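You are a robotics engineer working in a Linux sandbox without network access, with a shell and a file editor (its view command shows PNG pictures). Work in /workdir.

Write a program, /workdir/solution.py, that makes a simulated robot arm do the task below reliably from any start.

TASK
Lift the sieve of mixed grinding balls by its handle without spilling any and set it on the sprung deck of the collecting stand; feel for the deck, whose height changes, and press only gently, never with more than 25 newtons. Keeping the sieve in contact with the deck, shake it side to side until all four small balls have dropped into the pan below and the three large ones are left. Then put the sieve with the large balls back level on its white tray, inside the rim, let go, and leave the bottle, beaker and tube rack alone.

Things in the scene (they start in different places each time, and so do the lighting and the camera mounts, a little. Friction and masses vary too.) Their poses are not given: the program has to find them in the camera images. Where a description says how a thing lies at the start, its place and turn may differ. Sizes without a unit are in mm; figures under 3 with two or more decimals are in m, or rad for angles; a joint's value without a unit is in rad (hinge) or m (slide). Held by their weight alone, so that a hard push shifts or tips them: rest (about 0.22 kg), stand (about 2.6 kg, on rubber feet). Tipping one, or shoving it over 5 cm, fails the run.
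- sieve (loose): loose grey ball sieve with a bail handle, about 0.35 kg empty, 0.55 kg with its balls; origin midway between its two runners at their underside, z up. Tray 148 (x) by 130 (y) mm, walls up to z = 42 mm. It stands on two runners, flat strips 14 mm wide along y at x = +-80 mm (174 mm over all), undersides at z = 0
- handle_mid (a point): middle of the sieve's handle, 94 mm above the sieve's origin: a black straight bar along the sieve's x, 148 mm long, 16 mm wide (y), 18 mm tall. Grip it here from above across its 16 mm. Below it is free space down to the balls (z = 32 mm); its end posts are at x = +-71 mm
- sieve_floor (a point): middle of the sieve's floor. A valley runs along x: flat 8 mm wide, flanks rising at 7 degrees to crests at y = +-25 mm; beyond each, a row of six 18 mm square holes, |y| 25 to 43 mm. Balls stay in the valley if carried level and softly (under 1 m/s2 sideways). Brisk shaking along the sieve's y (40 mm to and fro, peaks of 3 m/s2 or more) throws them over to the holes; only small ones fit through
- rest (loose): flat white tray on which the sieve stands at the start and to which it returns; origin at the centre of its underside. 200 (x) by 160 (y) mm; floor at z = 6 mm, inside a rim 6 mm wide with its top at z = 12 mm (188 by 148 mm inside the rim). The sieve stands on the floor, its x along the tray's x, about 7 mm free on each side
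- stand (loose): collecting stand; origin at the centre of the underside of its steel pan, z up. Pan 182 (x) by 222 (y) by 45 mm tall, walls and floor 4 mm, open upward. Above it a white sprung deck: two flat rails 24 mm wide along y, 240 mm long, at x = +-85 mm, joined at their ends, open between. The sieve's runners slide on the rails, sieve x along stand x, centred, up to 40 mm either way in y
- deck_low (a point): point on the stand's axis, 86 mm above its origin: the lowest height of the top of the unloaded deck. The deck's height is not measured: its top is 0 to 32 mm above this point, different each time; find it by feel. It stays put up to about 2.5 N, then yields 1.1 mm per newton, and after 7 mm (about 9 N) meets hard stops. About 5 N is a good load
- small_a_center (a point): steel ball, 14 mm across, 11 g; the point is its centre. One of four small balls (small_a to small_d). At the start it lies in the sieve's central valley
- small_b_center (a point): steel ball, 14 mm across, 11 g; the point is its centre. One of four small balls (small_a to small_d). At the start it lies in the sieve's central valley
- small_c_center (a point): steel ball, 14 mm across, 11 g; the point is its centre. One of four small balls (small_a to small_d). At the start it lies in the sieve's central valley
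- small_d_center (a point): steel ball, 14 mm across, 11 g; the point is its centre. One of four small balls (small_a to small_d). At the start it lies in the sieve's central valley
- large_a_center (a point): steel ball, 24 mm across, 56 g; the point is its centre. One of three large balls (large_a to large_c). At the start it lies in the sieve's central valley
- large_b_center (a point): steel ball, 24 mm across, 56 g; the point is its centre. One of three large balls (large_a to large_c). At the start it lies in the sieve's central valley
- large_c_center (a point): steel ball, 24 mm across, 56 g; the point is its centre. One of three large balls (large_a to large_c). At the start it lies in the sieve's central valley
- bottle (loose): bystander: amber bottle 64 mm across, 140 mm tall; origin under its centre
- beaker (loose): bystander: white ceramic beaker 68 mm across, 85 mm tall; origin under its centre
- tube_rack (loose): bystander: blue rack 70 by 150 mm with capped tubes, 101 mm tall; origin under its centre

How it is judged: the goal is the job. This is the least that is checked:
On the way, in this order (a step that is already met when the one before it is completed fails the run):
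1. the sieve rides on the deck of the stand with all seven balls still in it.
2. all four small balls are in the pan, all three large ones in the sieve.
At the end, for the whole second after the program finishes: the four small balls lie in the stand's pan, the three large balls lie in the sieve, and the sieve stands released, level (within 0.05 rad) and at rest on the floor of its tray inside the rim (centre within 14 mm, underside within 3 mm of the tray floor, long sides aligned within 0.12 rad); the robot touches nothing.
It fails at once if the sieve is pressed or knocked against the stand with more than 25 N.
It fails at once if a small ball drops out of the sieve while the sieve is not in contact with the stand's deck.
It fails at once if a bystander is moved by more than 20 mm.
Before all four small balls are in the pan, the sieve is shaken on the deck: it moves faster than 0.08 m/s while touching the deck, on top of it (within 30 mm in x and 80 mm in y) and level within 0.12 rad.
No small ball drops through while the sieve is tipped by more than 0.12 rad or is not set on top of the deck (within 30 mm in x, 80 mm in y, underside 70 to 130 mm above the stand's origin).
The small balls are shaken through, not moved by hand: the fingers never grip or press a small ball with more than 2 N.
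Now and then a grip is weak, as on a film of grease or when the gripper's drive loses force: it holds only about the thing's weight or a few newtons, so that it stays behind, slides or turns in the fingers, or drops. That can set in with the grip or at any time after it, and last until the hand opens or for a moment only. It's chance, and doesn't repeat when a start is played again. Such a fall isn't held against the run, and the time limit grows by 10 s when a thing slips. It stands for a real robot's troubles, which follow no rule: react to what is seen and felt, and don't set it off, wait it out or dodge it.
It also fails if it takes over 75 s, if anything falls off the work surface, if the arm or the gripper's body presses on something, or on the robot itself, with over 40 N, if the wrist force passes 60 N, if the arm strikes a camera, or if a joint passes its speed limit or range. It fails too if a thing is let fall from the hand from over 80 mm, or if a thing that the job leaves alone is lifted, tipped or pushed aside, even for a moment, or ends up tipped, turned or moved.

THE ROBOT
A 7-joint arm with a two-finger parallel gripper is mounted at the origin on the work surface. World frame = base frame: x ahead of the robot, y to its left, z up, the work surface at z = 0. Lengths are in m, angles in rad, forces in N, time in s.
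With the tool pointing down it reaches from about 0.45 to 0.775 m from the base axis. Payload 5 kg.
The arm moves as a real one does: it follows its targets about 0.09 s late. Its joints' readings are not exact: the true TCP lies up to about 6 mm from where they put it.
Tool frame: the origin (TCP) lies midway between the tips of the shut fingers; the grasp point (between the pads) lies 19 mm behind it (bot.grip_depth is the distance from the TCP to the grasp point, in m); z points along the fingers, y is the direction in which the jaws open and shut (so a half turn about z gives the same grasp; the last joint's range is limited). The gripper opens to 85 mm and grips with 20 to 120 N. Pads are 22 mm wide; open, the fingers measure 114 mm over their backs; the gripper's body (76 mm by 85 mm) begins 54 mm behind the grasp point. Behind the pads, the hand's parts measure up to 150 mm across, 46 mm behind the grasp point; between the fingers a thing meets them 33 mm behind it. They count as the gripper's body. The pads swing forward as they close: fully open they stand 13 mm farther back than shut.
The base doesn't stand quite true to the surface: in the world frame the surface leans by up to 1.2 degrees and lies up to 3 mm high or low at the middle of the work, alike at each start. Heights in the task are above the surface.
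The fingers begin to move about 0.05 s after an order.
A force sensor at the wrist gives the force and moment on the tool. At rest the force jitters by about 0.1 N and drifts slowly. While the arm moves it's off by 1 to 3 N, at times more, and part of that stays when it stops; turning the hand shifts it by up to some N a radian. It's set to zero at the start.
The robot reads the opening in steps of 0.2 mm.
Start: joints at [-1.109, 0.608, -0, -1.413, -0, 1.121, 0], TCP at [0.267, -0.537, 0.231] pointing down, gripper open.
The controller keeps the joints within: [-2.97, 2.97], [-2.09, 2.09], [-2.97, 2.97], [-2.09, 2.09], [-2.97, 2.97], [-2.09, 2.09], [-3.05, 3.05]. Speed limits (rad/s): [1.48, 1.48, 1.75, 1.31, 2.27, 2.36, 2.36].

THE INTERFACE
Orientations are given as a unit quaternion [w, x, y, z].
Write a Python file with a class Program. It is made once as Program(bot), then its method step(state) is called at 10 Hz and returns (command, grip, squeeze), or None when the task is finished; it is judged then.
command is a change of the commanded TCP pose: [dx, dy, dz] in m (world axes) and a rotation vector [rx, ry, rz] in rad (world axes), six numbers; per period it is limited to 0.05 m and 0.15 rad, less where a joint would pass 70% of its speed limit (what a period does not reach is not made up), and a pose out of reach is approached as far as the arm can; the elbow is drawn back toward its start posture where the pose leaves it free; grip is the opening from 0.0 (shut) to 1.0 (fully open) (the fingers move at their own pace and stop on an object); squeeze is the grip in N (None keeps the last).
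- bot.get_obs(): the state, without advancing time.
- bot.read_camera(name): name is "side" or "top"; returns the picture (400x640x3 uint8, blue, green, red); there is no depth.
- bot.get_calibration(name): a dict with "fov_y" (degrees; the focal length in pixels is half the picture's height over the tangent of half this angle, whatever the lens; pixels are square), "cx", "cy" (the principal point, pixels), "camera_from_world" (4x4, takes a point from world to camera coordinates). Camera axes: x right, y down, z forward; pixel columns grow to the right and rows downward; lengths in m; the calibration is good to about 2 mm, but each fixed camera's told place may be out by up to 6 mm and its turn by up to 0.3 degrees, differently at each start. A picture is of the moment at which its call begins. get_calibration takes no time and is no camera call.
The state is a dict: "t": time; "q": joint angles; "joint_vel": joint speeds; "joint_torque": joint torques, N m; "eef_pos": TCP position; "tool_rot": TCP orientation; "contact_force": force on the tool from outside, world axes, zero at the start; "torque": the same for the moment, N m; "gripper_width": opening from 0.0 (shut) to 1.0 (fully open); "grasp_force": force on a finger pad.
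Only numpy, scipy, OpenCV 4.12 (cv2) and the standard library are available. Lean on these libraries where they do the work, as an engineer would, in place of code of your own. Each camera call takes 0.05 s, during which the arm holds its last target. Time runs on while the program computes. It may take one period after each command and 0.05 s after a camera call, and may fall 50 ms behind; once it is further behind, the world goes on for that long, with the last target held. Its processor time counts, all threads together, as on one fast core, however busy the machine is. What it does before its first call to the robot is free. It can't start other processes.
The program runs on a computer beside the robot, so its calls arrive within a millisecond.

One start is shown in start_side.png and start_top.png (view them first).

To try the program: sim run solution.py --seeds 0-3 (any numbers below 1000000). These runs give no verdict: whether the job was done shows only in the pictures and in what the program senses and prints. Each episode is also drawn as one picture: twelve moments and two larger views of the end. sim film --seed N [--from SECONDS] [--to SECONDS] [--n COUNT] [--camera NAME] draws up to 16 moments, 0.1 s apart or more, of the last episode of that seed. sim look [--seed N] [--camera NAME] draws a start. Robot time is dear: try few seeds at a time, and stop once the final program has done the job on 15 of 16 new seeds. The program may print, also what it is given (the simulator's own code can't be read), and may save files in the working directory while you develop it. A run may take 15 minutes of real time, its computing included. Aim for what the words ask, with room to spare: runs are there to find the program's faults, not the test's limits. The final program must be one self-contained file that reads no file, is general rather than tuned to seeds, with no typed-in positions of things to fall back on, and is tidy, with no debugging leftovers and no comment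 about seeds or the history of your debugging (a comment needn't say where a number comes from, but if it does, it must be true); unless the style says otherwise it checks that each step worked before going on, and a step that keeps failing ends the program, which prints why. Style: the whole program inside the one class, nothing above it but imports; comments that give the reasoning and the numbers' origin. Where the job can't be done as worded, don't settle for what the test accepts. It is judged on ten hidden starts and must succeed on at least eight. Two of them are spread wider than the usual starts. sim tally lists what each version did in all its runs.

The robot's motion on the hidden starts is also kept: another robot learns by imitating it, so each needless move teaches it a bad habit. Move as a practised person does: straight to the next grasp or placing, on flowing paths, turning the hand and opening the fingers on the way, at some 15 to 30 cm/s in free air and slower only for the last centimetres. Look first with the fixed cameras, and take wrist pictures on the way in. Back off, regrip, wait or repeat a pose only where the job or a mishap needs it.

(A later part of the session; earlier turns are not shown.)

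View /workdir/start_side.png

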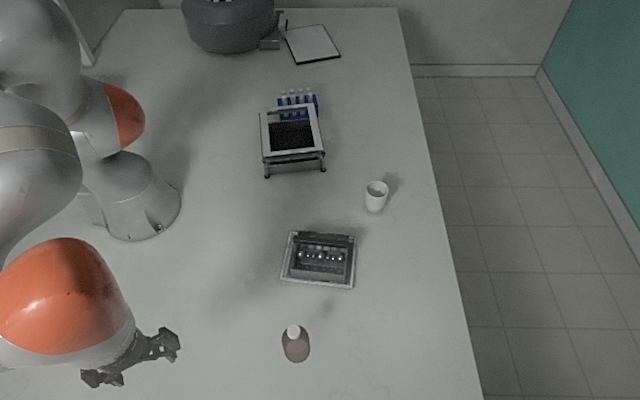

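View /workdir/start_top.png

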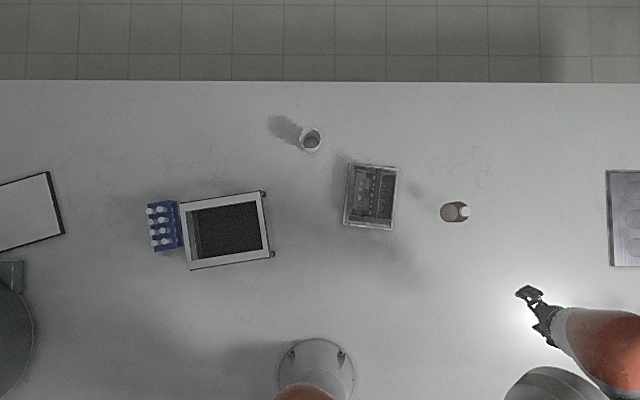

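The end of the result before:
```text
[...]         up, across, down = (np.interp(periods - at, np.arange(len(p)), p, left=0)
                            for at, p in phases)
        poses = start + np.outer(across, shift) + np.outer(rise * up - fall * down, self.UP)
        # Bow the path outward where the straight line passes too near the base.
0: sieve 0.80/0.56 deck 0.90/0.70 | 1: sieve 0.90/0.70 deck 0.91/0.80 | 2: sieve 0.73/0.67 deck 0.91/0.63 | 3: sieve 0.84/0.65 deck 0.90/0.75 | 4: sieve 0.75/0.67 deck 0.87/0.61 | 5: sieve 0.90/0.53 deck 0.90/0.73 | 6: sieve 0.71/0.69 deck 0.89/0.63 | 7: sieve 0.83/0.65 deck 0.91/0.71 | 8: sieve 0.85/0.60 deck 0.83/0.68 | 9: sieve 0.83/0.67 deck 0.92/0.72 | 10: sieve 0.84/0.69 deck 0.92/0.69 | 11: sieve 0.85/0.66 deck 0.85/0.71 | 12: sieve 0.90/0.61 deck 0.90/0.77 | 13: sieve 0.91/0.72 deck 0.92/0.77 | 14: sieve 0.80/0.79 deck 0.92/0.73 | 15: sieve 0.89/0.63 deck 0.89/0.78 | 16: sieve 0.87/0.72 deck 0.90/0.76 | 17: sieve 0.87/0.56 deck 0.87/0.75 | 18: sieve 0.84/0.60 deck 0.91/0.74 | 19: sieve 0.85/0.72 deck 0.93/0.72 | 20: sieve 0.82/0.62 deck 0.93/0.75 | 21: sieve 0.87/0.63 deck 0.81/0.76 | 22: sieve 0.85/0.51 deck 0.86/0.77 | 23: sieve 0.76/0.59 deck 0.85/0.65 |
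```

```bash
cd /workdir && cat solution.py && cat off.py ed.py go.py harness.txt
```

```text
import cv2
import numpy as np
from scipy.optimize import differential_evolution
from scipy.spatial.transform import Rotation
from scipy.stats import qmc


class Program:
    """Sieves the balls on the sprung deck and returns the sieve to its tray.

    A pose is [x, y, z, roll, pitch, yaw]. Motion is planned for the sieve's origin (with an
    empty hand: for where a held sieve would be), and self.hold turns that into a TCP pose.
    The job is written as generators that yield once per control period.
    """

    class Mishap(Exception):
        """A step went wrong in a way that a new attempt may mend."""

    class Failure(Exception):
        """The job cannot go on."""

    PERIOD = 0.1
    STROKE = 0.085              # the gripper's full opening
    HANDLE_Z = 0.094            # middle of the handle above the sieve's origin
    HANDLE_WIDTH = 0.015        # the 16 mm bar as the gripper reads it, pads compressed
    TRAY_FLOOR = 0.006
    DECK_MID = 0.102            # the deck's top is 86 to 118 mm high
    OPENING = 0.052             # 18 mm free beside the handle; camera and arm err by up to 12
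    SQUEEZE = 40.0              # ample for 5 N; at 80 N the wrist can buzz with the sieve in it
    DECK_LOAD = 5.0             # near the middle of the deck's travel
    DECK_GIVE = 0.0011          # m per N
    HOVER = 0.026               # feeling starts this far up, about as far as the handle can slide
    GOOD_FIT = 0.22             # the sieve's edges score 0.25 to 0.55, an empty tray about 0.15
    # How far a well held sieve may seem to be from its place in the hand: near the tray, where
    # arm and cameras have been tied together, and elsewhere.
    CLOSE = (0.003, 0, 0.004, 0, 0.04, 0)
    LOOSE = (0.006, 0, 0.007, 0, 0.04, 0)
    UP = np.array([0, 0, 1.0, 0, 0, 0])

    def __init__(self, bot):
        self.build_models()
        self.bot = bot
        self.cameras = {name: self.projection(bot.get_calibration(name))
                        for name in ("top", "side")}
        # Pads 3 mm deeper than the handle's middle, so that they cover it despite height errors.
        self.square_hold = self.matrix([0, 0, self.HANDLE_Z - 0.003 - bot.grip_depth, np.pi, 0, 0])
        self.hold = self.square_hold
        self.offset = np.zeros(6)       # the arm's coordinates minus the cameras'
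        self.opening = self.OPENING
        self.holding = self.sifted = False
        self.height_known = False       # the sieve was gripped on the tray and has not slid since
        self.sag = 0.0                  # apparent height error of the held sieve where it rests
        self.ball_glint = 0.1           # a spot in the valley brighter than this is a ball
        self.usual_fit = None           # the sieve's edge score in this light
        self.tray = self.deck = None    # poses of a sieve standing centred on each
        self.rest = None                # where the sieve stands; None once it has been lifted
        self.state = self.pose = self.sent = None
        self.job = self.run()

    def step(self, state):
        self.state = state
        if self.pose is None:
            self.adopt_measured_pose()
        try:
            next(self.job)
        except StopIteration:
            return None
        except self.Failure as why:
            print(f"Stopped: {why}")
            return None
        target = self.matrix(self.pose + self.offset) @ self.hold
        turn = Rotation.from_matrix(target[:3, :3] @ self.sent[:3, :3].T).as_rotvec()
        command = np.r_[target[:3, 3] - self.sent[:3, 3], turn]
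        self.sent = target
        return command, self.opening / self.STROKE, self.SQUEEZE

    # ------------------------------------------------------------------ geometry

    @staticmethod
    def matrix(pose):
        m = np.eye(4)
        m[:3, :3] = Rotation.from_euler("xyz", pose[3:]).as_matrix()
        m[:3, 3] = pose[:3]
        return m

    @staticmethod
    def pose_of(matrix):
        return np.r_[matrix[:3, 3], Rotation.from_matrix(matrix[:3, :3]).as_euler("xyz")]

    def relative(self, frame, pose):
        return self.pose_of(np.linalg.inv(self.matrix(frame)) @ self.matrix(pose))

    @staticmethod
    def axis(pose, k):
        """The level x (k = 0) or y (k = 1) axis of a pose, as a pose increment."""
        angle = pose[5] + k * np.pi / 2
        return np.array([np.cos(angle), np.sin(angle), 0, 0, 0, 0])

    @staticmethod
    def projection(calibration):
        focal = 200 / np.tan(np.radians(calibration["fov_y"]) / 2)
        lens = np.array([[focal, 0, calibration["cx"]], [0, focal, calibration["cy"]], [0, 0, 1]])
        return lens @ np.asarray(calibration["camera_from_world"])[:3]

    @staticmethod
    def project(camera, points):
        h = points @ camera[:, :3].T + camera[:, 3]
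        return h[..., :2] / h[..., 2:]

    @staticmethod
    def eye(camera):
        return -np.linalg.solve(camera[:, :3], camera[:, 3])

    # ------------------------------------------------------------------ vision

    def build_models(self):
        """Edge models: rows of (start, end, direction toward the brighter side, 0 if unknown).

        Sizes are the task's, in mm; the sieve's wall thicknesses and the deck's opening along y
        were measured in camera pictures.
        """
        def ring(x, y, z, brighter_outside):
            corners = [(x, y, z), (-x, y, z), (-x, -y, z), (x, -y, z)]
            outward = np.array([(0, 1, 0), (-1, 0, 0), (0, -1, 0), (1, 0, 0)]) * brighter_outside
            return [(corners[i], corners[(i + 1) % 4], outward[i]) for i in range(4)]

        sieve = ring(74, 65, 42, 0) + ring(68, 62, 42, 1) + ring(74, 65, 4, 0)[::2]
        sieve += ring(74, 8, 103, 1) + ring(74, 8, 85, 1)
        for x in (-1, 1):
            sieve.append(((87 * x, -65, 2), (87 * x, 65, 2), (x, 0, 0)))
            sieve += [((74 * x, y, 4), (74 * x, y, 42), (0, 0, 0)) for y in (-65, 65)]
        self.sieve_edges = np.array(sieve, float) / 1000
        self.deck_edges = np.array(ring(73, 106, 0, 1) + ring(97, 120, 0, -1), float) / 1000
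        # The tray's pose is that of a sieve standing centred in it, so the rim's top is at 6 mm.
        self.rim_edges = np.array(ring(94, 74, 6, 1) + ring(100, 80, 6, -1), float) / 1000
        # Boxes that hide edges: the handle, the floor and the four walls.
        self.sieve_boxes = np.array([
            ((-74, -8, 85), (74, 8, 103)), ((-74, -65, 4), (74, 65, 8)),
            ((-74, -65, 4), (74, -62, 42)), ((-74, 62, 4), (74, 65, 42)),
            ((-74, -65, 4), (-68, 65, 42)), ((68, -65, 4), (74, 65, 42))]) / 1000

    def look(self, name):
        """A view: the camera's name and its picture as log brightness, which evens out lighting."""
        grey = cv2.cvtColor(self.bot.read_camera(name), cv2.COLOR_BGR2GRAY)
        return name, np.log(grey.astype(np.float32) + 10)

    def rectify(self, view, pose, half_x, half_y, cell):
        """The picture resampled on the xy plane of a pose; columns along x, rows along y."""
        name, picture = view
        grid = np.array([[cell, 0, -half_x], [0, cell, -half_y], [0, 0, 0], [0, 0, 1]])
        size = (round(2 * half_x / cell) + 1, round(2 * half_y / cell) + 1)
        return cv2.warpPerspective(picture, self.cameras[name] @ self.matrix(pose) @ grid, size,
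                                   flags=cv2.INTER_LINEAR | cv2.WARP_INVERSE_MAP,
                                   borderMode=cv2.BORDER_REPLICATE)

    def search(self, view, height, layers):
        """Search the arm's reach for nested rectangles (half x, half y, tone) at any turn.

        Returns (correlation, pose) for each turn, best first.
        """
        cell, radius, half_x, half_y = 0.006, 24, 0.39, 0.57
        middle = np.array([0.58, 0, height, 0, 0, 0])
        plan = self.rectify((view[0], cv2.GaussianBlur(view[1], (0, 0), 0.8)),
                            middle, half_x, half_y, cell)
        x, y = np.meshgrid(*[np.arange(-radius, radius + 1) * cell] * 2)
        found = []
        for yaw in np.radians(np.arange(-90, 90, 7.5)):
            u, v = abs(x * np.cos(yaw) + y * np.sin(yaw)), abs(y * np.cos(yaw) - x * np.sin(yaw))
            template = np.zeros_like(u)
            for hx, hy, tone in layers:
                inside = np.clip(0.5 + np.minimum(hx - u, hy - v) / cell, 0, 1)
                template += inside * (tone - template)
            match = cv2.matchTemplate(plan, template.astype(np.float32), cv2.TM_CCOEFF_NORMED)
            _, score, _, corner = cv2.minMaxLoc(match)
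            place = (np.array(corner) + radius) * cell - [half_x, half_y]
            found.append((score, middle + np.r_[place, 0, 0, 0, yaw]))
        return sorted(found, key=lambda f: -f[0])

    def edge_scorer(self, view, edges, pose, blur):
        """A function that rates poses (4x4 matrices near pose) by the contrast across the edges."""
        name, picture = view
        camera = self.cameras[name] @ self.matrix(pose)
        start, end, brighter = edges.transpose(1, 0, 2)
        points = start[:, None] + (end - start)[:, None] * np.linspace(0.06, 0.94, 10)[:, None]
        tangent = self.project(camera, end) - self.project(camera, start)
        length = np.linalg.norm(tangent, axis=1)
        normal = tangent[:, ::-1] * [1, -1] / length[:, None]
        side = self.project(camera, start + brighter) - self.project(camera, start)
        normal *= np.where((side * normal).sum(1) < 0, -1, 1)[:, None]
        signed = brighter.any(axis=1)
        weight = np.repeat(length[:, None], points.shape[1], axis=1)
        if edges is not self.deck_edges:
            # Leave out points whose line of sight crosses the sieve. The handle is evenly black,
            # so only its outline shows: its other edges are those whose line runs on into it.
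            sight = self.eye(camera) - points
            for k, (low, high) in enumerate(self.sieve_boxes):
                a, b = (low + 1e-4 - points) / sight, (high - 1e-4 - points) / sight
                enter, leave = np.minimum(a, b).max(-1), np.maximum(a, b).min(-1)
                weight[(enter < leave) & ((leave > 0) | (k == 0))] = 0
        seen = weight.any(axis=1)
        weight, normal, signed = weight[seen] / weight.sum(), normal[seen], signed[seen]
        points = np.c_[points[seen].reshape(-1, 3), np.ones(weight.size)].T
        smooth = cv2.GaussianBlur(picture, (0, 0), blur)
        # The scale makes up for the blur's flattening of edges; tanh below keeps glints and
        # deep shadows from outvoting the other edges.
        slope = cv2.merge([cv2.Sobel(smooth, -1, dx, 1 - dx, scale=0.35 * (blur + 0.5))
                           for dx in (1, 0)])

        def score(matrices):
            h = (self.cameras[name] @ matrices @ points).astype(np.float32)
            g = cv2.remap(slope, h[:, 0] / h[:, 2], h[:, 1] / h[:, 2], cv2.INTER_LINEAR)
            g = g.reshape(len(h), *weight.shape, 2)
            across = g[..., 0] * normal[:, :1] + g[..., 1] * normal[:, 1:]
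            contrast = (np.tanh(across) * weight).sum(-1)
            return np.where(signed, contrast, abs(contrast)).sum(-1)
        return score

    def fit(self, views, models, pose, spread, effort=1, blur=0.6):
        """The pose that best explains the views' edges, and its score (1 at most).

        spread bounds the search on each of the six axes of the given pose; 0 keeps an axis fixed.
        """
        scorers = [self.edge_scorer(v, m, pose, blur) for v in views for m in models]
        base, free = self.matrix(pose), np.flatnonzero(spread)

        def matrices(x):
            moves = np.zeros((x.shape[1], 6))
            moves[:, free] = x.T
            m = np.tile(np.eye(4), (len(moves), 1, 1))
            m[:, :3, :3] = Rotation.from_rotvec(moves[:, 3:]).as_matrix()
            m[:, :3, 3] = moves[:, :3]
            return base @ m

        def cost(x):
            m = matrices(x)
            return -sum(score(m) for score in scorers) / len(scorers)

        # Parallel edges make many local optima, so start from the best of a dense scatter.
        reach = np.asarray(spread)[free]
        scatter = (2 * qmc.Halton(len(free), rng=0).random(400 * effort) - 1) * reach
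        scatter[0] = 0
        best = differential_evolution(
            cost, np.c_[-reach, reach], init=scatter[np.argsort(cost(scatter.T))[:30 * effort]],
            maxiter=12 + 6 * effort, tol=0.003, mutation=(0.4, 0.9), recombination=0.9,
            polish=False, vectorized=True, updating="deferred", rng=0)
        return self.pose_of(matrices(best.x[:, None])[0]), -best.fun

    def survey(self):
        """Find the deck and the sieve in its tray, and bring the two cameras into agreement."""
        top, side = self.look("top"), self.look("side")
        # The stand is a white frame round a black pan.
        _, deck = self.search(top, self.DECK_MID, [(0.097, 0.120, 0.4), (0.073, 0.106, -1)])[0]
        deck, deck_score = self.fit([top], [self.deck_edges], deck, [0.01, 0.01, 0.02, 0, 0, 0.1])
        # With the stand painted out, the sieve is the one large dark rectangle. Its outline is
        # nearly square, so the best match and the best one across it are both tried.
        outline = np.array([[1, 1, 0], [1, -1, 0], [-1, -1, 0], [-1, 1, 0]]) * [0.097, 0.120, 0]
        outline = self.project(self.cameras["top"] @ self.matrix(deck), outline)
        painted = top[1].copy()
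        cv2.fillConvexPoly(painted, np.int32(outline.round()), float(np.median(painted)))
        found = self.search(("top", painted), 0.02, [(0.092, 0.072, -0.6), (0.074, 0.065, -1)])
        first = found[0][1]
        across = next(p for _, p in found if abs(np.sin(p[5] - first[5])) > 0.8)
        tray, _ = max((self.fit([top], [self.sieve_edges, self.rim_edges],
                                np.r_[p[:2], self.TRAY_FLOOR, p[3:]], [0.02, 0.02, 0, 0, 0, 0.15])
                       for p in (first, across)), key=lambda f: f[1])
        # The sieve starts a few mm off the middle of its tray.
        sieve, sieve_score = self.fit([top], [self.sieve_edges], tray, [0.009, 0.009, 0, 0, 0, 0.05])
        tray, tray_score = self.fit([top], [self.rim_edges], tray, [0.007, 0.007, 0, 0, 0, 0.05])
        # Each camera's told pose is out by several mm: shift the side camera so that it agrees
        # with the top one about the sieve. The two then give the deck's height relative to it.
        seen, side_score = self.fit([side], [self.sieve_edges], sieve, [0.02, 0.025, 0, 0, 0, 0])
        self.cameras["side"] = self.cameras["side"] @ self.matrix(seen - sieve)
        deck[2] = self.DECK_MID
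        deck, _ = self.fit([top, side], [self.deck_edges], deck, [0.01, 0.01, 0.03, 0, 0, 0.02])
        # The white rim on the pale table is faint, so half the score will do for it.
        if min(deck_score, sieve_score, side_score, 2 * tray_score) < self.GOOD_FIT:
            return None
        self.tray, self.deck, self.usual_fit = tray, deck, (sieve_score + side_score) / 2
< truncated lines 279-467 >
...slipped = other_score > max(1.15 * score, self.GOOD_FIT)
        seen = other if slipped else seen
        return view, seen, self.relative(expected, seen), slipped

    def allow_for(self, shift):
        """Take a shift in the hand into account; the hand itself stays where it is."""
        self.hold = np.linalg.inv(self.matrix(shift)) @ self.hold
        self.pose = self.pose_of(self.matrix(self.pose) @ self.matrix(shift))
        self.height_known = False

    def check_lift(self):
        """Just after lift-off: unless the sieve has come along, put it back for a new grip."""
        _, _, shift, slipped = self.see_hold(self.LOOSE)
        if not (slipped or shift[2] < self.sag - 0.006 or self.grip_is_weak()):
            self.rest = None
            return
        self.pose = self.measured_pose()
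        for _ in range(3):
            yield from self.tick()
        self.allow_for(self.see_hold(self.LOOSE)[2] - self.sag * self.UP)
        if self.pose[2] > self.rest[2] + 0.004:
            yield from self.feel_down(self.rest[2] + 0.006, 0.0007, self.rest[2] - 0.008)
            self.pose = self.measured_pose()
        self.holding = False
        raise self.Mishap("the sieve slid in the fingers on lifting")

    def carry(self, support, tolerance):
        """Bring the sieve level to just above a support; returns the last sight of it."""
        hover = support + self.HOVER * self.UP
        hover[5] -= np.pi * np.round((hover[5] - self.pose[5]) / np.pi)
        # The way leads 32 mm over the deck, the tube rack (101 mm) and the beaker, and higher by
        # what a tilted sieve's lowest corner needs.
        tilt = np.linalg.norm(self.pose[3:5])
        top = max(self.deck[2], 0.101) + 0.032 + 0.1 * tilt
        far = np.linalg.norm((hover - self.pose)[:2]) > 0.03 or tilt > 0.08
        for self.pose in self.path(hover, top if far else 0.0):
            yield from self.tick()
            if self.rest is not None and self.measured_pose()[2] > self.rest[2] + 0.010:
                yield from self.check_lift()
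        self.rest = None
        for _ in range(3):
            view, seen, shift, slipped = self.see_hold(tolerance)
            if not slipped:
                break
            print("The sieve has shifted in the fingers; allowing for it.")
            shift[2] = min(shift[2], 0)
            self.allow_for(shift)
            yield from self.travel(hover)
        return view, seen, shift

    def set_on_deck(self):
        """Carry the sieve to the stand, feel for the deck and load it with about 5 N."""
        view, seen, _ = yield from self.carry(self.deck, self.LOOSE)
        # The 4th to 7th strongest glints are the small balls, as they look in this light.
        self.ball_glint = np.clip(0.45 * np.median(self.valley_glints(view, seen)[3:7]), 0.08, 0.19)
        for _ in range(3):
            # At 18 mm/s the arm stops within half of the deck's 7 mm of travel.
            free = yield from self.feel_down(self.deck[2] + 0.006, 0.0018, self.deck[2] - 0.025)
            touch = self.measured_pose()[2]
            for _ in range(8):
                load, height = self.lift_force() - free, self.measured_pose()[2]
                if abs(load - self.DECK_LOAD) < 0.8 and abs(height - self.pose[2]) < 0.0007:
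                    self.rest = self.pose
                    return
                if height < touch - 0.007:
                    break       # the deck's whole travel without a load: that was no touch
                height += np.clip(self.DECK_GIVE * (load - self.DECK_LOAD), -0.003, 0.001)
                self.pose = np.r_[self.pose[:2], height, self.pose[3:]]
                yield from self.tick()
            if self.lift_force() - free > 3.0:
                self.rest = self.pose
                return
        raise self.Mishap("the deck did not take the load")

    def on_deck(self):
        """Whether the sieve stands on the deck, well within the 14 mm its runners have in x."""
        if self.rest is None:
            return False
        x, y, z, roll, pitch, yaw = self.relative(self.deck, self.rest)
        return (np.abs([x, y, z, roll, pitch, np.sin(yaw)])
                < [0.007, 0.01, 0.015, 0.05, 0.05, 0.05]).all()

    def shake(self, periods):
        """Three swings along the sieve's y, each lasting the given number of control periods."""
        middle, count = self.pose, 3 * periods + 2
        for i in range(1, count + 1):
            envelope = min(1, i / 4, (count - i) / 5)
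            # An amplitude in proportion to the period gives every round a like peak speed.
            sway = 0.0032 * periods * envelope * np.sin(2 * np.pi * i / periods)
            self.pose = middle + sway * self.axis(middle, 1)
            yield from self.tick()
            if self.grip_is_weak():
                self.holding, self.pose = False, middle
                raise self.Mishap("the grip weakened")

    def sift(self):
        """Shake the sieve on the deck until no ball is left in its valley.

        The small balls fall through and the large ones lodge in the holes. A falling ball can
        rebound higher than the pan's wall, so it must not leave with much sideways speed. Hence
        the swing starts at 0.9 s, near the balls' own period in the valley: about 52 mm to and
        fro at 0.19 m/s then rocks them over the crests. It gets quicker only if that fails.
        """
        for periods in (9, 8, 7, 6, 5):
            yield from self.shake(periods)
            glints = []
            for _ in range(2):      # a ball that still rolls is in the valley at one of two looks
                yield from self.pause(2)
                view, seen, shift, slipped = self.see_hold(self.LOOSE)
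                glints.extend(self.valley_glints(view, seen))
            if np.linalg.norm((self.measured_pose() - self.pose)[:3]) > 0.002:
                self.adopt_measured_pose()
            self.rest, self.sag = self.pose, shift[2]
            self.sifted = max(glints) < self.ball_glint
            if slipped:
                self.holding = False
                raise self.Mishap("the sieve slid in the fingers while shaken")
            if self.sifted:
                return
        self.sifted = True
        print("Five rounds of shaking have not cleared the valley; putting the sieve back.")

    def set_on_tray(self):
        """Carry the sieve back, set it down, let go and make sure it stands inside the rim."""
        _, _, shift = yield from self.carry(self.tray, self.CLOSE)
        # Arm and tray are stiff (some 25 N per mm), so the floor is met at 5 mm/s, and the slow
        # part starts higher if the sieve may hang lower than it did.
        doubt = 1.5 * max(-shift[2], 0) + (0.001 if self.height_known else 0.005)
        yield from self.feel_down(self.tray[2] + doubt, 0.0005, self.tray[2] - 0.02)
        self.rest = self.pose = self.measured_pose()
        self.holding, self.opening = False, self.OPENING
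        yield from self.pause(2)
        yield from self.travel(self.pose + 0.06 * self.UP)
        if self.height_known and abs(self.rest[2] - self.TRAY_FLOOR) < 0.003:
            return      # it touched down at the floor's height; the rim is 6 mm higher
        yield
        side = self.look("side")
        sieve, score = self.fit([side], [self.sieve_edges], self.tray, [0.025, 0.025, 0, 0, 0, 0.1])
        tray, _ = self.fit([side], [self.rim_edges], self.tray, [0.006, 0.006, 0, 0, 0, 0])
        off = self.relative(tray, sieve)
        # There are 7 mm free in x and 9 mm in y; any farther out, the sieve stands on the rim.
        if score < self.GOOD_FIT or abs(off[0]) > 0.0065 or abs(off[1]) > 0.0085:
            self.tray = tray
            raise self.Mishap("the sieve does not stand inside the rim")

    def find_sieve(self):
        """Open the hand and find the sieve again after a mishap."""
        self.opening = self.OPENING
        yield from self.pause(4)
        self.hold = self.square_hold
        self.adopt_measured_pose()
        if self.rest is not None:
            # It has not left its support, so its height is known and the side camera will do.
            sieve, score = self.fit([self.look("side")], [self.sieve_edges], self.rest,
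                                    [0.025, 0.025, 0, 0, 0, 0.15], 2)
            if score > 1.2 * self.GOOD_FIT:
                return sieve
        # It fell. Swing the arm to the left, out of both cameras' view of the place.
        place = np.r_[self.pose[:2], 0.19, 0, 0, self.pose[5]]
        aside = self.pose_of(self.matrix([0, 0, 0, 0, 0, 0.55]) @ self.matrix(place))
        aside[5] = place[5]
        yield from self.travel(aside)
        yield from self.pause(2)
        views = [self.look("top"), self.look("side")]
        # The fall may have knocked the light tray aside.
        _, score = self.fit(views, [self.rim_edges], self.tray, [0.002, 0.002, 0, 0, 0, 0.01])
        tray, moved_score = self.fit(views, [self.rim_edges], self.tray, [0.03, 0.03, 0, 0, 0, 0.15], 4)
        if moved_score > max(1.3 * score, self.GOOD_FIT / 2):
            self.tray = tray
        # Try the deck's height and the table's; a low match inside the stand is only the pan.
        found = [self.fit(views, [self.sieve_edges], np.r_[place[:2], z, place[3:]],
                          [0.12, 0.12, 0.012, 0, 0, 0.4], 6, 1.2) for z in (self.deck[2], 0.004)]
        if (abs(self.relative(self.deck, found[1][0])[:2]) < 0.12).all():
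            del found[1]
        sieve, score = self.fit(views, [self.sieve_edges], max(found, key=lambda f: f[1])[0],
                                [0.02, 0.02, 0.02, 0.3, 0.3, 0.1], 5)
        if score < 0.8 * self.usual_fit:
            raise self.Failure("the sieve fell and is not to be found upright")
        if np.linalg.norm(sieve[3:5]) < 0.1:
            sieve[3:5] = 0      # no more than the fit's noise
        return sieve

    def run(self):
        for _ in range(3):
            sieve = self.survey()
            if sieve is not None:
                break
        else:
            raise self.Failure("the sieve, its tray or the stand is not to be seen")
        self.rest = sieve
        for attempt in range(6):
            try:
                if not self.holding:
                    if attempt:
                        sieve = yield from self.find_sieve()
                    yield from self.pick(sieve)
                if not self.sifted:
                    if not self.on_deck():
                        yield from self.set_on_deck()
                    yield from self.sift()
                yield from self.set_on_tray()
                return
            except self.Mishap as why:
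                print(f"At {self.state['t']:.1f} s: {why}.")
        raise self.Failure("six attempts have gone wrong")
from u import *
import time,sys
from solution import Program
cv2.setNumThreads(1)
np.set_printoptions(precision=1,suppress=True,linewidth=200)
class Bot:
    grip_depth=.0187
    def __init__(s,cal,img): s.cal=cal;s.img=img
    def get_calibration(s,n): return s.cal[n]
    def read_camera(s,n): return s.img[n]
def mk(seed,k=0):
    d=load(seed);Program.run=getattr(Program,'run',lambda s:None)
    return Program(Bot(d['cal'],{n:d['img'][n][k] for n in d['img']}))
if __name__=='__main__':
  A=[]
  for s in range(24):
    p=mk(s);t=time.process_time();p.survey();t=time.process_time()-t
    top,side=p.look('top'),p.look('side')
    a,sa=p.fit([top],[p.sieve_edges],p.tray,[.01,.01,0,0,0,.06],2)
    t1=time.process_time();b,sb=p.fit([side],[p.sieve_edges],p.tray,[.02,0,.025,0,.3,0]);t1=time.process_time()-t1
    print(s,'%.2f %.2f | %.2f %.2f %.2f'%(t,t1,*p.dbg[:3]),p.tray[[0,1,5]]*1e3,p.deck[[0,1,2,5]]*1e3,p.dbg[3][:2]*1e3,'| %.2f'%sa,(a-p.tray)[[0,1,5]]*1e3,'%.2f'%sb,(b-p.tray)[[0,2,4]]*1e3)
    A.append(np.r_[p.tray[:2],p.dbg[3][:2],p.deck[:3]])
  A=np.array(A);X=np.c_[np.ones(24),A[:,0]-.54,A[:,1]]
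  print(np.linalg.lstsq(X,A[:,2:4],rcond=None)[0]*1e3)
s=open('/workdir/solution.py').read()
def sub(a,b,new):
    global s
    i=s.index(a);j=s.index(b,i) if b else len(s);s=s[:i]+new+s[j:]
def rep(a,b):
    global s
    assert a in s,a;s=s.replace(a,b)
def save(): open('/workdir/solution.py','w').write(s)
import sys,subprocess,re,os
seeds=sys.argv[1];extra=open(sys.argv[2]).read() if len(sys.argv)>2 else ''
os.makedirs('runs',exist_ok=True)
open('dev.py','w').write(open('solution.py').read()+open('harness.txt').read()+extra)
t=subprocess.run(['sim','run','dev.py','--seeds',seeds],capture_output=True,text=True);t=t.stdout+t.stderr
for blk in re.split(r'(?m)^(?=seed \d+: )',t):
    m=re.match(r'seed (\d+)',blk);k=re.search(r'KEY (\d+)',blk)
    if m and k: os.rename(f'runs/{k[1]}.p',f'runs/r{m[1]}.p')
print('\n'.join(l.replace('(forces smoothed over 0.04 s; joint_speed as a share of its limit)','') for l in t.splitlines() if 'KEY' not in l and 'printed:' not in l and 'drawn' not in l))

import pickle as _pk, time as _tm
_Base=Program
class Program(_Base):
    FAULT=None
    def __init__(s,bot):
        super().__init__(bot);s.log=[];s.pics=[];s.fits=[];s.gl=[];s.done=None;s.cal={n:bot.get_calibration(n) for n in('top','side')};s.job=s.wrap(s.job);s.fn=0
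    def where(s):
        g=s.inner;n=[]
        while g is not None and hasattr(g,'gi_code'): n.append(g.gi_code.co_name);g=g.gi_yieldfrom
        return '/'.join(x for x in n[1:] if x!='tick')
    def wrap(s,job):
        s.inner=job
        try: yield from job
        except s.Failure as e: print('FAILURE',e)
        s.done=s.state['t'];s.holding=False;s.hold=s.square_hold;s.adopt_measured_pose()
        a=max(np.arctan2(p[1],p[0]) for p in(s.tray,s.deck))+.6
        if s.tray[1]<s.deck[1]: a=np.arctan2(s.tray[1],s.tray[0])-.62
        for s.pose in s.path(np.array([.58*np.cos(a),.58*np.sin(a),.2,0,0,s.pose[5]]),0): yield
        yield;yield
        s.end={n:[s.bot.read_camera(n) for _ in range(2)] for n in('top','side')}
    def look(s,n):
        v=super().look(n);s.pics.append((s.state['t'],n,v[1].astype(np.float16)));return v
    def fit(s,views,models,pose,spread,*a):
        r=super().fit(views,models,pose,spread,*a);s.fits.append((s.state['t'],[v[0] for v in views],len(models[0]),np.array(pose),r[0].copy(),r[1]));return r
    def valley_glints(s,view,sieve):
        r=super().valley_glints(view,sieve);s.gl.append((s.state['t'],len(s.pics)-1,sieve.copy(),r[:9]));return r
    def step(s,st):
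        r=super().step(st)
        k='%08d'%int(abs(s.cal['top']['camera_from_world'][0,3]*1e9)%1e8)
        if not s.log: print('KEY',k)
        if r is None or len(s.log)%3==0 or np.linalg.norm(st['contact_force'])>9:
            _pk.dump({a:getattr(s,a,None) for a in'log pics fits gl cal cameras tray deck offset end done'.split()},open(f'runs/{k}.p','wb'))
        if r is None: print('done %.1f'%s.done);return None
        w=s.where()
        if s.done is None: s.log.append((w,st,s.pose.copy(),s.measured_pose(),r[1],r[2]))
        if s.FAULT: r=s.FAULT(w,st,r)
        return r
```

```bash
cd /workdir && sed -n 275,470p solution.py; cat summ.py; cat u.py
```

```text
        # The white rim on the pale table is faint, so half the score will do for it.
        if min(deck_score, sieve_score, side_score, 2 * tray_score) < self.GOOD_FIT:
            return None
        self.tray, self.deck, self.usual_fit = tray, deck, (sieve_score + side_score) / 2
        # Until the handle has been touched, the truth is taken to lie midway between the cameras.
        self.offset = (seen - sieve) / 2
        self.adopt_measured_pose()
        return sieve

    def valley_glints(self, view, sieve):
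        """Strengths of the bright spots (balls) in the sieve's valley, strongest first."""
        # Small balls in the valley have their centres 15 mm above the sieve's origin.
        plane, cell = sieve + 0.015 * self.UP, 0.002
        strip = self.rectify(view, plane, 0.074, 0.030, cell)
        spots = cv2.GaussianBlur(strip, (0, 0), 1.0) - cv2.GaussianBlur(strip, (0, 0), 2.5)
        spots -= np.median(spots[:, 6:-6], axis=1, keepdims=True).clip(0)
        peaks = spots == cv2.dilate(spots, np.ones((5, 5)))
        x, y = np.meshgrid(np.arange(-37, 38) * cell, np.arange(-15, 16) * cell)
        peaks &= (abs(x) < 0.063) & (abs(y) < 0.013)
        # The finger nearer the camera glints too: leave out what its tip and its knuckle hide.
        eye = self.eye(self.cameras[view[0]] @ self.matrix(plane))
        near = np.sign(eye[1])
        for part in np.array([[0, 0.018 * near, 0.057], [0, 0.055 * near, 0.122]]):
            behind = part + (part - eye) * part[2] / (eye[2] - part[2])
            peaks &= (abs(x - behind[0]) > 0.027) | ((y - behind[1]) * near > 0.004)
        return np.sort(np.r_[spots[peaks], np.zeros(7)])[::-1]

    # ------------------------------------------------------------------ moving and feeling

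    def measured_tcp(self):
        tcp = np.eye(4)
        tcp[:3, :3] = Rotation.from_quat(self.state["tool_rot"], scalar_first=True).as_matrix()
        tcp[:3, 3] = self.state["eef_pos"]
        return tcp

    def measured_pose(self):
        return self.pose_of(self.measured_tcp() @ np.linalg.inv(self.hold)) - self.offset

    def adopt_measured_pose(self):
        """With the arm at rest: take its pose as the commanded one."""
        self.sent, self.pose = self.measured_tcp(), self.measured_pose()

    def width(self):
        return self.state["gripper_width"] * self.STROKE

    def grip_is_weak(self):
        return self.state["grasp_force"] < 0.3 * self.SQUEEZE

    def lift_force(self):
        return self.state["contact_force"][2]

    def pause(self, periods):
        for _ in range(periods):
            yield

    def tick(self, force_limit=20.0):
        """One period of motion, watching for a lost sieve and for collisions."""
        yield
        if self.holding and self.width() < self.HANDLE_WIDTH / 2:
            self.holding = False
            raise self.Mishap("the sieve slipped out of the fingers")
        if np.linalg.norm(self.state["contact_force"]) > force_limit:
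            self.pose = self.measured_pose() + 0.002 * self.UP
            raise self.Mishap("unexpected contact")

    def profile(self, distance, speed):
        """Share of a move done after each period: a steady speed between smooth ramps.

        The acceleration peaks at 2 * speed / ramp = 0.55 m/s2, half of what stirs the balls.
        """
        speed = min(speed, np.sqrt(0.275 * max(distance, 0.002)))
        ramp = np.hanning(int(np.ceil(speed / 0.275 / self.PERIOD)) + 2)[1:-1]
        cruise = np.ones(int(np.ceil(max(distance, 1e-4) / speed / self.PERIOD)))
        done = np.cumsum(np.convolve(cruise, ramp))
        return done / done[-1]

    def path(self, goal, top):
        """Poses for each period: up to the height top, across and down, with rounded corners."""
        start = self.pose
        top = max(top, goal[2])
        rise, fall = max(top - start[2], 0), top - goal[2]
        shift = goal - start
        shift[2] = min(top - start[2], 0)
        # A turn counts as the way of a point 0.25 m out.
        way = max(np.linalg.norm(shift[:3]), 0.25 * np.linalg.norm(shift[3:]), 1e-6)
        up, down = self.profile(rise, 0.25), self.profile(fall, 0.25)
        across = self.profile(way, 0.28)
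        # The corners are cut by no more than 10 mm sideways and 20 mm in height.
        near = min(0.010 / way, 0.1)
        across_at = down_at = 0
        if rise > 0.002:
            across_at = max(np.searchsorted(up, max(1 - 0.02 / rise, 0.85))
                            - np.searchsorted(across, near), 0)
        if fall > 0.002:
            down_at = max(across_at + np.searchsorted(across, 1 - near)
                          - np.searchsorted(down, min(0.02 / fall, 0.4)), 0)
        phases = [(0, up), (across_at, across), (down_at, down)]
        periods = np.arange(max(at + len(p) for at, p in phases))
        up, across, down = (np.interp(periods - at, np.arange(len(p)), p, left=0)
                            for at, p in phases)
        poses = start + np.outer(across, shift) + np.outer(rise * up - fall * down, self.UP)
        # Bow the path outward where the straight line passes too near the base.
        radius = np.linalg.norm(poses[:, :2], axis=1)
        bow = 4 * across * (1 - across)
        lack = (min(0.45, radius[0], radius[-1]) - 0.005 - radius) / np.maximum(bow, 0.05)
        poses[:, :2] *= (1 + max(lack.max(), 0) * bow / radius)[:, None]
        return poses

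    def travel(self, goal, top=0.0):
        for self.pose in self.path(goal, top):
            yield from self.tick()

    def feel_down(self, slow_from, slowest, lowest):
        """Lower the sieve until something takes its weight; returns the force read in free air.

        The speed tapers off to slowest (m per period) at the height slow_from. The force is
        compared with its recent past, since the sensor's zero wanders.
        """
        readings = [self.lift_force()]
        while self.pose[2] > lowest:
            drop = np.clip(0.22 * (self.pose[2] - slow_from), slowest, 0.005)
            self.pose = self.pose - drop * self.UP
            yield from self.tick(force_limit=30.0)
            free = np.median(readings[-10:])
            if self.lift_force() - free > 2.2:
                return free
            readings.append(self.lift_force())
        raise self.Mishap("no support felt under the sieve")

    # ------------------------------------------------------------------ the job

    def pick(self, sieve):
        """Bring the open hand to the handle and close on it without shoving the sieve."""
        far = np.linalg.norm((sieve - self.pose)[:2]) > 0.012
        # At 0.1 the fingertips pass 30 mm over the bottle; 0.06 above a sieve, over its handle.
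        yield from self.travel(sieve, max(0.10, sieve[2] + 0.06) if far else 0.0)
        yield
        calm = np.array(self.state["torque"])
        self.opening = 0.046
        yield
        if np.linalg.norm((self.measured_pose() - self.pose)[:3]) > 0.004:
            self.adopt_measured_pose()
            raise self.Mishap("the hand did not reach the handle")
        calm = (calm + self.state["torque"]) / 2
        # The first finger to touch shows as a moment about the handle's axis (0.2 m of lever,
        # 0.01 N m of noise); the gap that is left tells how far the hand is off centre.
        # With steps of 8 mm the fingers are still pushing when the next reading is taken.
        while self.opening > self.HANDLE_WIDTH + 0.002:
            self.opening -= 0.008
            yield from self.tick(force_limit=30.0)
            moment = (self.state["torque"] - calm) @ self.axis(sieve, 0)[:3]
            gap = self.width() - self.HANDLE_WIDTH
            if abs(moment) > 0.05 and gap > 0.003:
                self.pose = self.pose + np.sign(moment) * gap / 2 * self.axis(sieve, 1)
                self.opening = self.width()
                yield from self.pause(2)
        self.opening = 0.0
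        for _ in range(8):
            yield from self.tick(force_limit=30.0)
            if self.state["grasp_force"] > 0.7 * self.SQUEEZE:
                break
        self.rest = self.pose
        if abs(self.width() - self.HANDLE_WIDTH) > 0.004 or self.grip_is_weak():
            raise self.Mishap("no firm grip on the handle")
        self.holding = True
        self.height_known = abs(sieve[2] - self.TRAY_FLOOR) < 1e-6
        if self.height_known:
            # The sieve is now centred between the pads at a known height, so seeing it ties
            # the arm's coordinates to the cameras'.
            seen, score = self.fit([self.look("side")], [self.sieve_edges], sieve,
                                   [0, 0.012, 0, 0, 0, 0])
            if score > self.GOOD_FIT:
                self.offset = self.offset + self.pose - seen
                self.rest = self.pose = seen
                # If the fingers pushed it beyond its 9 mm of room, the tray has gone along.
                y = self.relative(self.tray, seen)[1]
                self.tray = self.tray + (y - np.clip(y, -0.009, 0.009)) * self.axis(self.tray, 1)
            self.sag = 0.0
        else:
            self.sag = self.see_hold(self.LOOSE)[2][2]

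    def see_hold(self, tolerance):
        """Look how the sieve sits in the fingers: (view, pose seen, shift in the hand, slipped).

        The pads leave it free in its x, z and pitch only. A shift beyond the tolerance counts as
        a slip if it fits the picture clearly better than any within it.
        """
        expected, view = self.measured_pose(), self.look("side")
        seen, score = self.fit([view], [self.sieve_edges], expected, tolerance)
        # It can slide down by 30 mm before it drops, but not up.
        other, other_score = self.fit([view], [self.sieve_edges], expected - 0.014 * self.UP,
                                      [0.035, 0, 0.018, 0, 0.35, 0])
        slipped = other_score > max(1.15 * score, self.GOOD_FIT)
        seen = other if slipped else seen
        return view, seen, self.relative(expected, seen), slipped

from u import *
import sys
from solution import Program as P
np.set_printoptions(precision=1,suppress=True,linewidth=200)
rows=[]
from off import mk
p=mk(0)
for s in [a for a in sys.argv[1:] if a!='-v']:
    d=pickle.load(open(f'runs/r{s}.p','rb'));L=d['log']
    sh=[l for l in L if l[0].startswith('sift')];fd=[l for l in L if l[0]=='set_on_deck/feel_down'];ft=[l for l in L if l[0]=='set_on_tray/feel_down']
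    print('== seed',s,'T %.1f'%(d['done'] or -1),'off',d['offset'][:2]*1e3,'start fits',np.array([f[5] for f in d['fits'] if f[0]==0])*100)
    if sh and fd:
        free=np.median([l[1]['contact_force'][2] for l in fd]);F=np.array([l[1]['contact_force'][2] for l in sh])-free
        print('   seat-deck %.1f load %.1f..%.1f mean %.1f'%((sh[0][2][2]-d['deck'][2])*1e3,F.min(),F.max(),F.mean()),'tray touch %.1f'%(ft[-1][3][2]*1e3-6) if ft else '','glints',[np.round(g[3][:8 if g is d['gl'][0] else 1]*100).astype(int).tolist() for g in d['gl']])
    if '-v' in sys.argv: print('   ',' | '.join('t%.0f %.2f %s'%(f[0],f[5],((f[4]-f[3])*1e3)[[0,1,2,4]]) for f in d['fits'] if f[0]>0))
    if d['end'] is None: continue
    C=d['cameras'];e={n:np.mean(d['end'][n],0).astype('f4') for n in C};g=lambda n:110/np.median(e[n])
    p.cameras=C;v=[('top',np.log(cv2.cvtColor(e['top'],cv2.COLOR_BGR2GRAY)+10))];a,sa=p.fit(v,[p.sieve_edges],d['tray'],[.02,.02,0,0,0,.1],2);b,_=p.fit(v,[p.rim_edges],d['tray'],[.006,.006,0,0,0,.03]);k,_=p.fit(v,[p.deck_edges],d['deck'],[.01,.01,0,0,0,.03])
    print('   end: sieve in tray',p.relative(b,a)[[0,1,5]]*1e3,'%.2f'%sa,'tray moved',(b-d['tray'])[:2]*1e3,'stand moved',(k-d['deck'])[:2]*1e3)
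    pr=lambda n,p,z:P.project(C[n],p[:3]+[0,0,z])
    r=[crop(e['top'],*pr('top',d['tray'],.03),40,4,g('top')*1.5),crop(e['side'],*pr('side',d['tray'],.03),40,4,g('side')*1.5),crop(e['top'],*pr('top',d['deck'],-.03),53,3,g('top')*1.7),crop(e['side'],*pr('side',d['deck'],-.03),53,3,g('side')*1.7)]
    for G in (d['gl'][:1]+d['gl'][-1:]+d['gl'][:1]*2)[:2]:
        im=np.exp(d['pics'][G[1]][2].astype('f4'))-10;r.append(crop(cv2.merge([im]*3),*pr('side',G[2],.03),40,4,g('side')*1.7))
    r=[cv2.resize(x,(320,320)) for x in r];r+=[r[0]*0]*(6-len(r));cv2.putText(r[0],s,(5,25),0,.8,(0,0,255),2);rows.append(np.hstack(r))
for i in range(0,len(rows),6): cv2.imwrite(f'z{i//6+1}.png',np.vstack(rows[i:i+6]))
import pickle,cv2,numpy as np
def load(i): return pickle.load(open(f'/workdir/data/seed{i}.p','rb'))
def avg(d,n): return np.mean(d['img'][n],0).astype(np.float32)
def crop(im,cx,cy,r=50,k=6,g=1.6):
    c=cv2.getRectSubPix(im,(2*r,2*r),(cx,cy))
    return np.clip(cv2.resize(c,None,fx=k,fy=k,interpolation=cv2.INTER_CUBIC)*g,0,255).astype(np.uint8)
```

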